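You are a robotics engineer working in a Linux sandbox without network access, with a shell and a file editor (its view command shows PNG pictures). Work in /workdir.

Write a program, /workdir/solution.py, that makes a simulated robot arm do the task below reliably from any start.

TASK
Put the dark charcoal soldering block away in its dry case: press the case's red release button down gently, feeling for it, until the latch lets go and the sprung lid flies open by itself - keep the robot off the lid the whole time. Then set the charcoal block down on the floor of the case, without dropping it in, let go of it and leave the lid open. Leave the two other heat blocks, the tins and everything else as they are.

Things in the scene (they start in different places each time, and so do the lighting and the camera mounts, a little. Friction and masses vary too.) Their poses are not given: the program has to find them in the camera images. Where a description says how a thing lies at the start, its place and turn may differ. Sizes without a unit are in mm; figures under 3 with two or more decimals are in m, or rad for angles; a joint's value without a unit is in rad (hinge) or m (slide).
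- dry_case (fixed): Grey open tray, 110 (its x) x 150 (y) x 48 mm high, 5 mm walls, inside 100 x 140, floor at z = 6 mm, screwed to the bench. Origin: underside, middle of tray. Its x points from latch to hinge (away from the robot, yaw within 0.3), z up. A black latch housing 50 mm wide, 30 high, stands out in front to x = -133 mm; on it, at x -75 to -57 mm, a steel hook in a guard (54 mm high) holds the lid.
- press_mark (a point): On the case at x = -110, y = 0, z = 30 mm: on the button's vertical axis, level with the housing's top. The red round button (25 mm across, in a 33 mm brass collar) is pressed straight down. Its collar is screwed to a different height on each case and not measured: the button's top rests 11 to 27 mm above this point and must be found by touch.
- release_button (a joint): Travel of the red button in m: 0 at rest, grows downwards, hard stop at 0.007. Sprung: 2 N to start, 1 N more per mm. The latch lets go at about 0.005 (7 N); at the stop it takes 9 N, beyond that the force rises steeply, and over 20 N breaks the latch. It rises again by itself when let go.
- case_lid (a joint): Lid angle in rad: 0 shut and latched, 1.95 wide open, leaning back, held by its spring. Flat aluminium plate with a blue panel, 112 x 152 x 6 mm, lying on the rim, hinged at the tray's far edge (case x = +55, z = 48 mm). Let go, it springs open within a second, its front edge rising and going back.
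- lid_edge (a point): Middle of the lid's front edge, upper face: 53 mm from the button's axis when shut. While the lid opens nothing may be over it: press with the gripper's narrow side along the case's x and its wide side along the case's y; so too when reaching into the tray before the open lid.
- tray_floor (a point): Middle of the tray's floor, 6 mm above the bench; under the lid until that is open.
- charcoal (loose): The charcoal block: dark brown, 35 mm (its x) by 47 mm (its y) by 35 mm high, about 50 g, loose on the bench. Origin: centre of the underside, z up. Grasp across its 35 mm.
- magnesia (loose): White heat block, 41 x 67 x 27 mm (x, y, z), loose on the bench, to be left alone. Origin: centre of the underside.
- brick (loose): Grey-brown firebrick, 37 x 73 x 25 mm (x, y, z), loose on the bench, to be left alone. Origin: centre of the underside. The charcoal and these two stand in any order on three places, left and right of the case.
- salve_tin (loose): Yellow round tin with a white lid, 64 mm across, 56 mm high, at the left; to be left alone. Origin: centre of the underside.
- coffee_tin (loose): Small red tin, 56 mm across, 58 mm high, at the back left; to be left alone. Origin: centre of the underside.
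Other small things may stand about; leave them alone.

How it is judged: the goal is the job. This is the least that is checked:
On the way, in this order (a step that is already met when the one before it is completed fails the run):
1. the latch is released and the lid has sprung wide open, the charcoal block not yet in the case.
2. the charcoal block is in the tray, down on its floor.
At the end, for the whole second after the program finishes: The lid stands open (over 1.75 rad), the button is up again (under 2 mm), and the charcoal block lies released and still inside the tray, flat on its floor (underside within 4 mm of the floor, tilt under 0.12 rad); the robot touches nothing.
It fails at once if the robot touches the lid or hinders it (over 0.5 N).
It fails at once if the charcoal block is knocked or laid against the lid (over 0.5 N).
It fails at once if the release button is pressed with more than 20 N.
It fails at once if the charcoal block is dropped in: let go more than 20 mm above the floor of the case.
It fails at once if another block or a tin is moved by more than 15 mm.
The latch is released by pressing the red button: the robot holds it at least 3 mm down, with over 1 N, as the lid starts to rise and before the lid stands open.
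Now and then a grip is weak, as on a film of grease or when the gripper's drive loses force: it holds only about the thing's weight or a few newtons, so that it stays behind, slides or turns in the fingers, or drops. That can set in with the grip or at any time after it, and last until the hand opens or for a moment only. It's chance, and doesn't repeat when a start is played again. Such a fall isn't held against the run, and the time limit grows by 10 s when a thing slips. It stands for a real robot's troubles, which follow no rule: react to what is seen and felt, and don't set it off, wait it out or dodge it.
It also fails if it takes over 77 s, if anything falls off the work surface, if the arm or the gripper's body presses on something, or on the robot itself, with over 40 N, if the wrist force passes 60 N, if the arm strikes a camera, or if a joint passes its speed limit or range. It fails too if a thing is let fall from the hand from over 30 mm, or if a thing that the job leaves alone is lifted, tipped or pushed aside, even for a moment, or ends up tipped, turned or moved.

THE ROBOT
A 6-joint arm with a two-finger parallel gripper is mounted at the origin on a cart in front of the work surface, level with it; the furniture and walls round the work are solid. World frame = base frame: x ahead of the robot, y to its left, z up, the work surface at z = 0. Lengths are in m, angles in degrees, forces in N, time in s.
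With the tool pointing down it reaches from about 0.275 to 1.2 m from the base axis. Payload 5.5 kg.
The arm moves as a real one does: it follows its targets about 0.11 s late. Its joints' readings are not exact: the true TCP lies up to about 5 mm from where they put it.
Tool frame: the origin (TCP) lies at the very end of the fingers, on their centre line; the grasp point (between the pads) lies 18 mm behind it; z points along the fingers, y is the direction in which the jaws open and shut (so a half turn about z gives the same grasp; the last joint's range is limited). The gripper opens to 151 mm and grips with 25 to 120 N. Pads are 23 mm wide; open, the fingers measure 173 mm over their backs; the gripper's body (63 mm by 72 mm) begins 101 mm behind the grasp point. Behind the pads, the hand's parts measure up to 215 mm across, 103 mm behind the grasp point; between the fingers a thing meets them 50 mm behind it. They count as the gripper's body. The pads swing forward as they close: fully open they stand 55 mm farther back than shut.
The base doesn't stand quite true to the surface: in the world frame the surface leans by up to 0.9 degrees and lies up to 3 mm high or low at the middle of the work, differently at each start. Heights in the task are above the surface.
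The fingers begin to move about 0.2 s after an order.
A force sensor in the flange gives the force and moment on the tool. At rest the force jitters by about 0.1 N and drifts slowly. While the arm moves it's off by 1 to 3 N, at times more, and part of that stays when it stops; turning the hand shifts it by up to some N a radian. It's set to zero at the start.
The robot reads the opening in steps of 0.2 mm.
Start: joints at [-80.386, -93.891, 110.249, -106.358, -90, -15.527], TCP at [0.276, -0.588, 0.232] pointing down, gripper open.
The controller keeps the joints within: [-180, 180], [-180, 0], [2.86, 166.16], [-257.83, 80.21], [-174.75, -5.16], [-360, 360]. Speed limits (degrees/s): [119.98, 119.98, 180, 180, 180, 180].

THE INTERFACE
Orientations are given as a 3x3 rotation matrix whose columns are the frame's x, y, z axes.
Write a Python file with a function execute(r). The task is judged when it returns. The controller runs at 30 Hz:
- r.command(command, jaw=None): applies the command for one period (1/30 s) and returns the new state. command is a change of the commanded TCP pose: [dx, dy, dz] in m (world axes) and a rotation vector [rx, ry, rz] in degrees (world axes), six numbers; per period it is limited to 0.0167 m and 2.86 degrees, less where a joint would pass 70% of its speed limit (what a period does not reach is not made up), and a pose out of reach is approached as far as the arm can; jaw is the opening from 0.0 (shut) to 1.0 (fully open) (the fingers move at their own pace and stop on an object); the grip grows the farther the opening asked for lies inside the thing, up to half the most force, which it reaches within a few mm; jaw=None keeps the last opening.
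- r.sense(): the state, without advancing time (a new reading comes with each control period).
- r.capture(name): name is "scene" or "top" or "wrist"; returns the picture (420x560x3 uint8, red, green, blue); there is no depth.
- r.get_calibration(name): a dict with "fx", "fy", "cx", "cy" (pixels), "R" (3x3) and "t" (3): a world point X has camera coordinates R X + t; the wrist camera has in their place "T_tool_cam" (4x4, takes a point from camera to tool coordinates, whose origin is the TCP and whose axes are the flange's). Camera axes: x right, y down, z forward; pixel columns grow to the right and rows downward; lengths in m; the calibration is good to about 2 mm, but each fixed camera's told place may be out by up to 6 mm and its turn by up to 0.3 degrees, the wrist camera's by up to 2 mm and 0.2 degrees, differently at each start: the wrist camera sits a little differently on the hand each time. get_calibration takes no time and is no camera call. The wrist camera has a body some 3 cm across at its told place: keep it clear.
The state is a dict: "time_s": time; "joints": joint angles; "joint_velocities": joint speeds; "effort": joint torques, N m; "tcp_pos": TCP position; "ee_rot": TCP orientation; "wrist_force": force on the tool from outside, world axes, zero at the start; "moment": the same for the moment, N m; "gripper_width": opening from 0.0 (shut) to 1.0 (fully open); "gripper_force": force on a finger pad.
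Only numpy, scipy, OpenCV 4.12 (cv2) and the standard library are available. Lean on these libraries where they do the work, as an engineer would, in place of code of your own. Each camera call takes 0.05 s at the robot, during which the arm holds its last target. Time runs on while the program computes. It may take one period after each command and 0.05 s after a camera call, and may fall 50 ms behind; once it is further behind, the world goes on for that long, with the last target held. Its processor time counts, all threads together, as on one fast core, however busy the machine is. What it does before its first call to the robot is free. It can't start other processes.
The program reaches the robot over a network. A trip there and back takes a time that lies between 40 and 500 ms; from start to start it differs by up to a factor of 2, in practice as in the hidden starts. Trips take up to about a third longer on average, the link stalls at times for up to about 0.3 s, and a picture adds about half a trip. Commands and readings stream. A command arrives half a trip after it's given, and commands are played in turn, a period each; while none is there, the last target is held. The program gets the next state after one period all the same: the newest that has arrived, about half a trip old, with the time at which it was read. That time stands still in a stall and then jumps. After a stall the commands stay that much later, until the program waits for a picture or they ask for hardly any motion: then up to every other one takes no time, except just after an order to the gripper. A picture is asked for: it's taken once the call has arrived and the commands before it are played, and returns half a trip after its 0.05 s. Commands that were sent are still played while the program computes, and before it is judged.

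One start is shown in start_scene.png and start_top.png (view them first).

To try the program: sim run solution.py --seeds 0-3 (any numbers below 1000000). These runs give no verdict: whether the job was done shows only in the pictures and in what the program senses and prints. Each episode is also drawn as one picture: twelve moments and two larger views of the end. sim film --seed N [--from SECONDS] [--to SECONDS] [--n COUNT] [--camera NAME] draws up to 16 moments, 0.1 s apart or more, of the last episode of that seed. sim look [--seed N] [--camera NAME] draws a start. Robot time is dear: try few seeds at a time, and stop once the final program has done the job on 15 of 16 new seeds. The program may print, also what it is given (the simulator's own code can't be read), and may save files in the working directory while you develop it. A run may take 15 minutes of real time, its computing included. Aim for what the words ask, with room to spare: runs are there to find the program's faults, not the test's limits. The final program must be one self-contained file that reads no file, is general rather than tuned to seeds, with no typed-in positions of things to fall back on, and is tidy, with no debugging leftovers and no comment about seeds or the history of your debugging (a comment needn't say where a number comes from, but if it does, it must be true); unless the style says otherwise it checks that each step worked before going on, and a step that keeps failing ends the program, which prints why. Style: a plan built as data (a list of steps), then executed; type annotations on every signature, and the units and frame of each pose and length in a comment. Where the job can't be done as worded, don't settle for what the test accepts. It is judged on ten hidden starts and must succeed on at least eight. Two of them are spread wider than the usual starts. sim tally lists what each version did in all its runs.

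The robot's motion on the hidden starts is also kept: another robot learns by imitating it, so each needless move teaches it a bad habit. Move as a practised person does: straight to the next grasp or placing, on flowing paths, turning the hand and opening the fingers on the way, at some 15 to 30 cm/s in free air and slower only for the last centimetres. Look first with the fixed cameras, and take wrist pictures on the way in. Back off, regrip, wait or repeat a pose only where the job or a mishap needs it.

View /workdir/start_scene.png

View /workdir/start_top.png

```bash
cd /workdir; ls -la; sim --help; sim run --help; sim look --help; sim film --help; python3 --version; nproc
```

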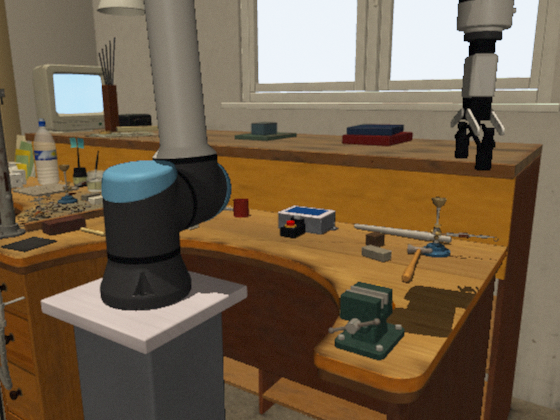

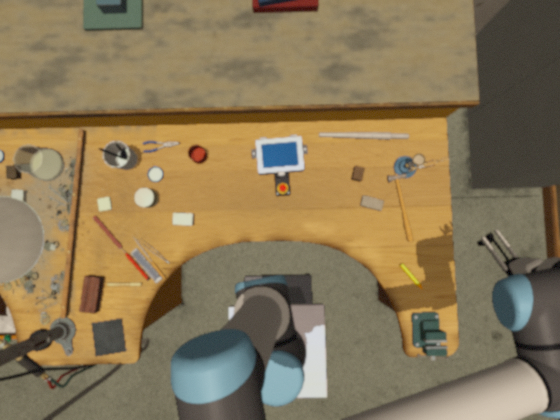

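```text
total 700
drwxr-xr-x  3 agent agent   4096 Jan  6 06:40 .
drwxr-xr-x 23 root  root    4096 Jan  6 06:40 ..
drwxr-xr-x  2 agent agent   4096 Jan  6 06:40 pics
-rw-r--r--  1 agent agent 367249 Jan  1  1970 start_scene.png
-rw-r--r--  1 agent agent 332825 Jan  1  1970 start_top.png
usage: sim [-h] {run,look,film,tally} ...

positional arguments:
  {run,look,film,tally}

options:
  -h, --help            show this help message and exit
usage: sim run [-h] [--seeds SEEDS] [--film] program

positional arguments:
  program

options:
  -h, --help     show this help message and exit
  --seeds SEEDS
  --film
usage: sim look [-h] [--seed SEED] [--camera CAMERA]

options:
  -h, --help       show this help message and exit
  --seed SEED
  --camera CAMERA
usage: sim film [-h] [--seed SEED] [--from START] [--to STOP] [--n N]
                [--camera CAMERA]

options:
  -h, --help       show this help message and exit
  --seed SEED
  --from START
  --to STOP
  --n N
  --camera CAMERA
Python 3.13.15
4
```

```bash
cd /workdir; mkdir -p d; cat > probe.py <<'E'
import numpy as np, cv2, pickle, time, os
def execute(r):
    s=r.sense()
    out={'s':s}
    for n in ('scene','top','wrist'):
        out[n]=r.capture(n); out[n+'_cal']=r.get_calibration(n)
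        print(n, r.sense()['time_s'], out[n+'_cal'])
    print(s)
    k=len([f for f in os.listdir('d') if f.startswith('p')])
    pickle.dump(out,open(f'd/p{k}_{time.time_ns()}.pkl','wb'))
E
sim run probe.py --seeds 0-1; ls d pics; sim look --seed 2 --camera top; sim tally
```

```text
seed 0: ran (1.67 s)
  peaks (forces smoothed over 0.04 s; joint_speed as a share of its limit): {'wrist_N': 0.03, 'joint_speed': 0.0}
  printed:
    scene 0.0917 {'fx': 486.7993398426243, 'fy': 486.7993398426243, 'cx': 277.02197534571985, 'cy': 213.07460325273607, 'R': array([[ 0.53959199, -0.84103131, -0.0388177 ],
           [-0.22543081, -0.09990296, -0.96912349],
           [ 0.8111852 ,  0.53168198, -0.24350121]]), 't': array([-0.29448715,  0.16952239,  1.04163762])}
    top 0.2167 {'fx': 408.75453195552126, 'fy': 408.75453195552126, 'cx': 277.33365438830936, 'cy': 202.77051692868503, 'R': array([[ 0.00267708, -0.99997417, -0.00667022],
           [-0.99685429, -0.00214025, -0.07922712],
           [ 0.0792108 ,  0.00686134, -0.99683427]]), 't': array([-0.00562144,  0.5179196 ,  1.34016884])}
    wrist 0.3417 {'fx': 387.6403064599384, 'fy': 387.6403064599384, 'cx': 282.20677805807907, 'cy': 209.0837206983651, 'T_tool_cam': array([[ 6.73155476e-04, -9.50382727e-01, -3.11082336e-01,
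             8.34049597e-02],
           [ 9.99999511e-01,  8.65058682e-04, -4.78913990e-04,
             2.62626320e-03],
           [ 7.24256059e-04, -3.11081861e-01,  9.50382844e-01,
            -2.23250102e-01],
           [ 0.00000000e+00,  0.00000000e+00,  0.00000000e+00,
             1.00000000e+00]])}
    {'time_s': 0.0, 'joints': array([ -80.38618259,  -93.89069246,  110.24891154, -106.35808336,
            -90.00013018,  -15.52767903]), 'joint_velocities': array([ 0.10111593, -0.04575577, -0.18421406, -0.10714655, -0.17060063,
           -0.01929081]), 'effort': array([-3.05510352e-01, -3.96858839e+01, -4.72968834e+01, -4.55340375e+00,
            7.02530394e-03,  6.27980587e-03]), 'tcp_pos': array([ 0.27615005, -0.58843598,  0.23200746]), 'ee_rot': array([[ 4.24855169e-01, -9.05261335e-01, -2.63577595e-06],
           [-9.05261335e-01, -4.24855169e-01,  1.95612717e-06],
           [-2.89062933e-06,  1.55499532e-06, -1.00000000e+00]]), 'wrist_force': array([0., 0., 0.]), 'moment': array([-6.06161435e-05, -8.52888504e-04,  5.15921126e-04]), 'gripper_force': 0.0, 'gripper_width': 0.9994827586206897}
seed 1: ran (1.67 s)
  peaks (forces smoothed over 0.04 s; joint_speed as a share of its limit): {'wrist_N': 0.04, 'joint_speed': 0.0}
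  printed:
    scene 0.1 {'fx': 486.7993398426243, 'fy': 486.7993398426243, 'cx': 277.02197534571985, 'cy': 213.07460325273607, 'R': array([[ 0.54552754, -0.83802894, -0.01035368],
           [-0.22280827, -0.13310897, -0.96573209],
           [ 0.80793327,  0.52914034, -0.25933439]]), 't': array([-0.29269194,  0.17138432,  1.02040588])}
    top 0.2167 {'fx': 408.75453195552126, 'fy': 408.75453195552126, 'cx': 277.33365438830936, 'cy': 202.77051692868503, 'R': array([[-0.01921576, -0.9997936 ,  0.00659654],
           [-0.99891159,  0.01891751, -0.0426352 ],
           [ 0.04250161, -0.00740862, -0.99906893]]), 't': array([-0.01261927,  0.48477792,  1.35107132])}
    wrist 0.3417 {'fx': 387.6403064599384, 'fy': 387.6403064599384, 'cx': 282.20677805807907, 'cy': 209.0837206983651, 'T_tool_cam': array([[ 6.73155476e-04, -9.50382727e-01, -3.11082336e-01,
             8.34048163e-02],
           [ 9.99999511e-01,  8.65058682e-04, -4.78913990e-04,
             2.62635285e-03],
           [ 7.24256059e-04, -3.11081861e-01,  9.50382844e-01,
            -2.23248053e-01],
           [ 0.00000000e+00,  0.00000000e+00,  0.00000000e+00,
             1.00000000e+00]])}
    {'time_s': 0.0, 'joints': array([ -80.38593932,  -93.89047161,  110.2485834 , -106.35831373,
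            -90.00005872,  -15.52703523]), 'joint_velocities': array([-0.04641861,  0.03108645, -0.16477926, -0.02612776,  0.15777947,
            0.15707079]), 'effort': array([ 4.86834466e-01, -4.02800827e+01, -4.71781492e+01, -4.52906695e+00,
            6.68749423e-02,  1.45024000e-02]), 'tcp_pos': array([ 0.27615388, -0.58843967,  0.23200935]), 'ee_rot': array([[ 4.24848841e-01, -9.05264305e-01, -4.21923612e-07],
           [-9.05264305e-01, -4.24848841e-01, -3.64609320e-06],
           [ 3.12142427e-06,  1.93099085e-06, -1.00000000e+00]]), 'wrist_force': array([0., 0., 0.]), 'moment': array([0.00988546, 0.00658993, 0.00372495]), 'gripper_force': 0.0, 'gripper_width': 0.9994827586206897}
2 run
d:
p0_1799217687361893531.pkl
p1_1799217687393676256.pkl

pics:
picture: /workdir/pics/look_1.png
version 1, probe.py: 2 runs, on seeds 0-1; peak wrist force 0 N, highest fall 0 mm, largest shift of a thing to be left alone 0 mm
The program as it stands hasn't run.
```

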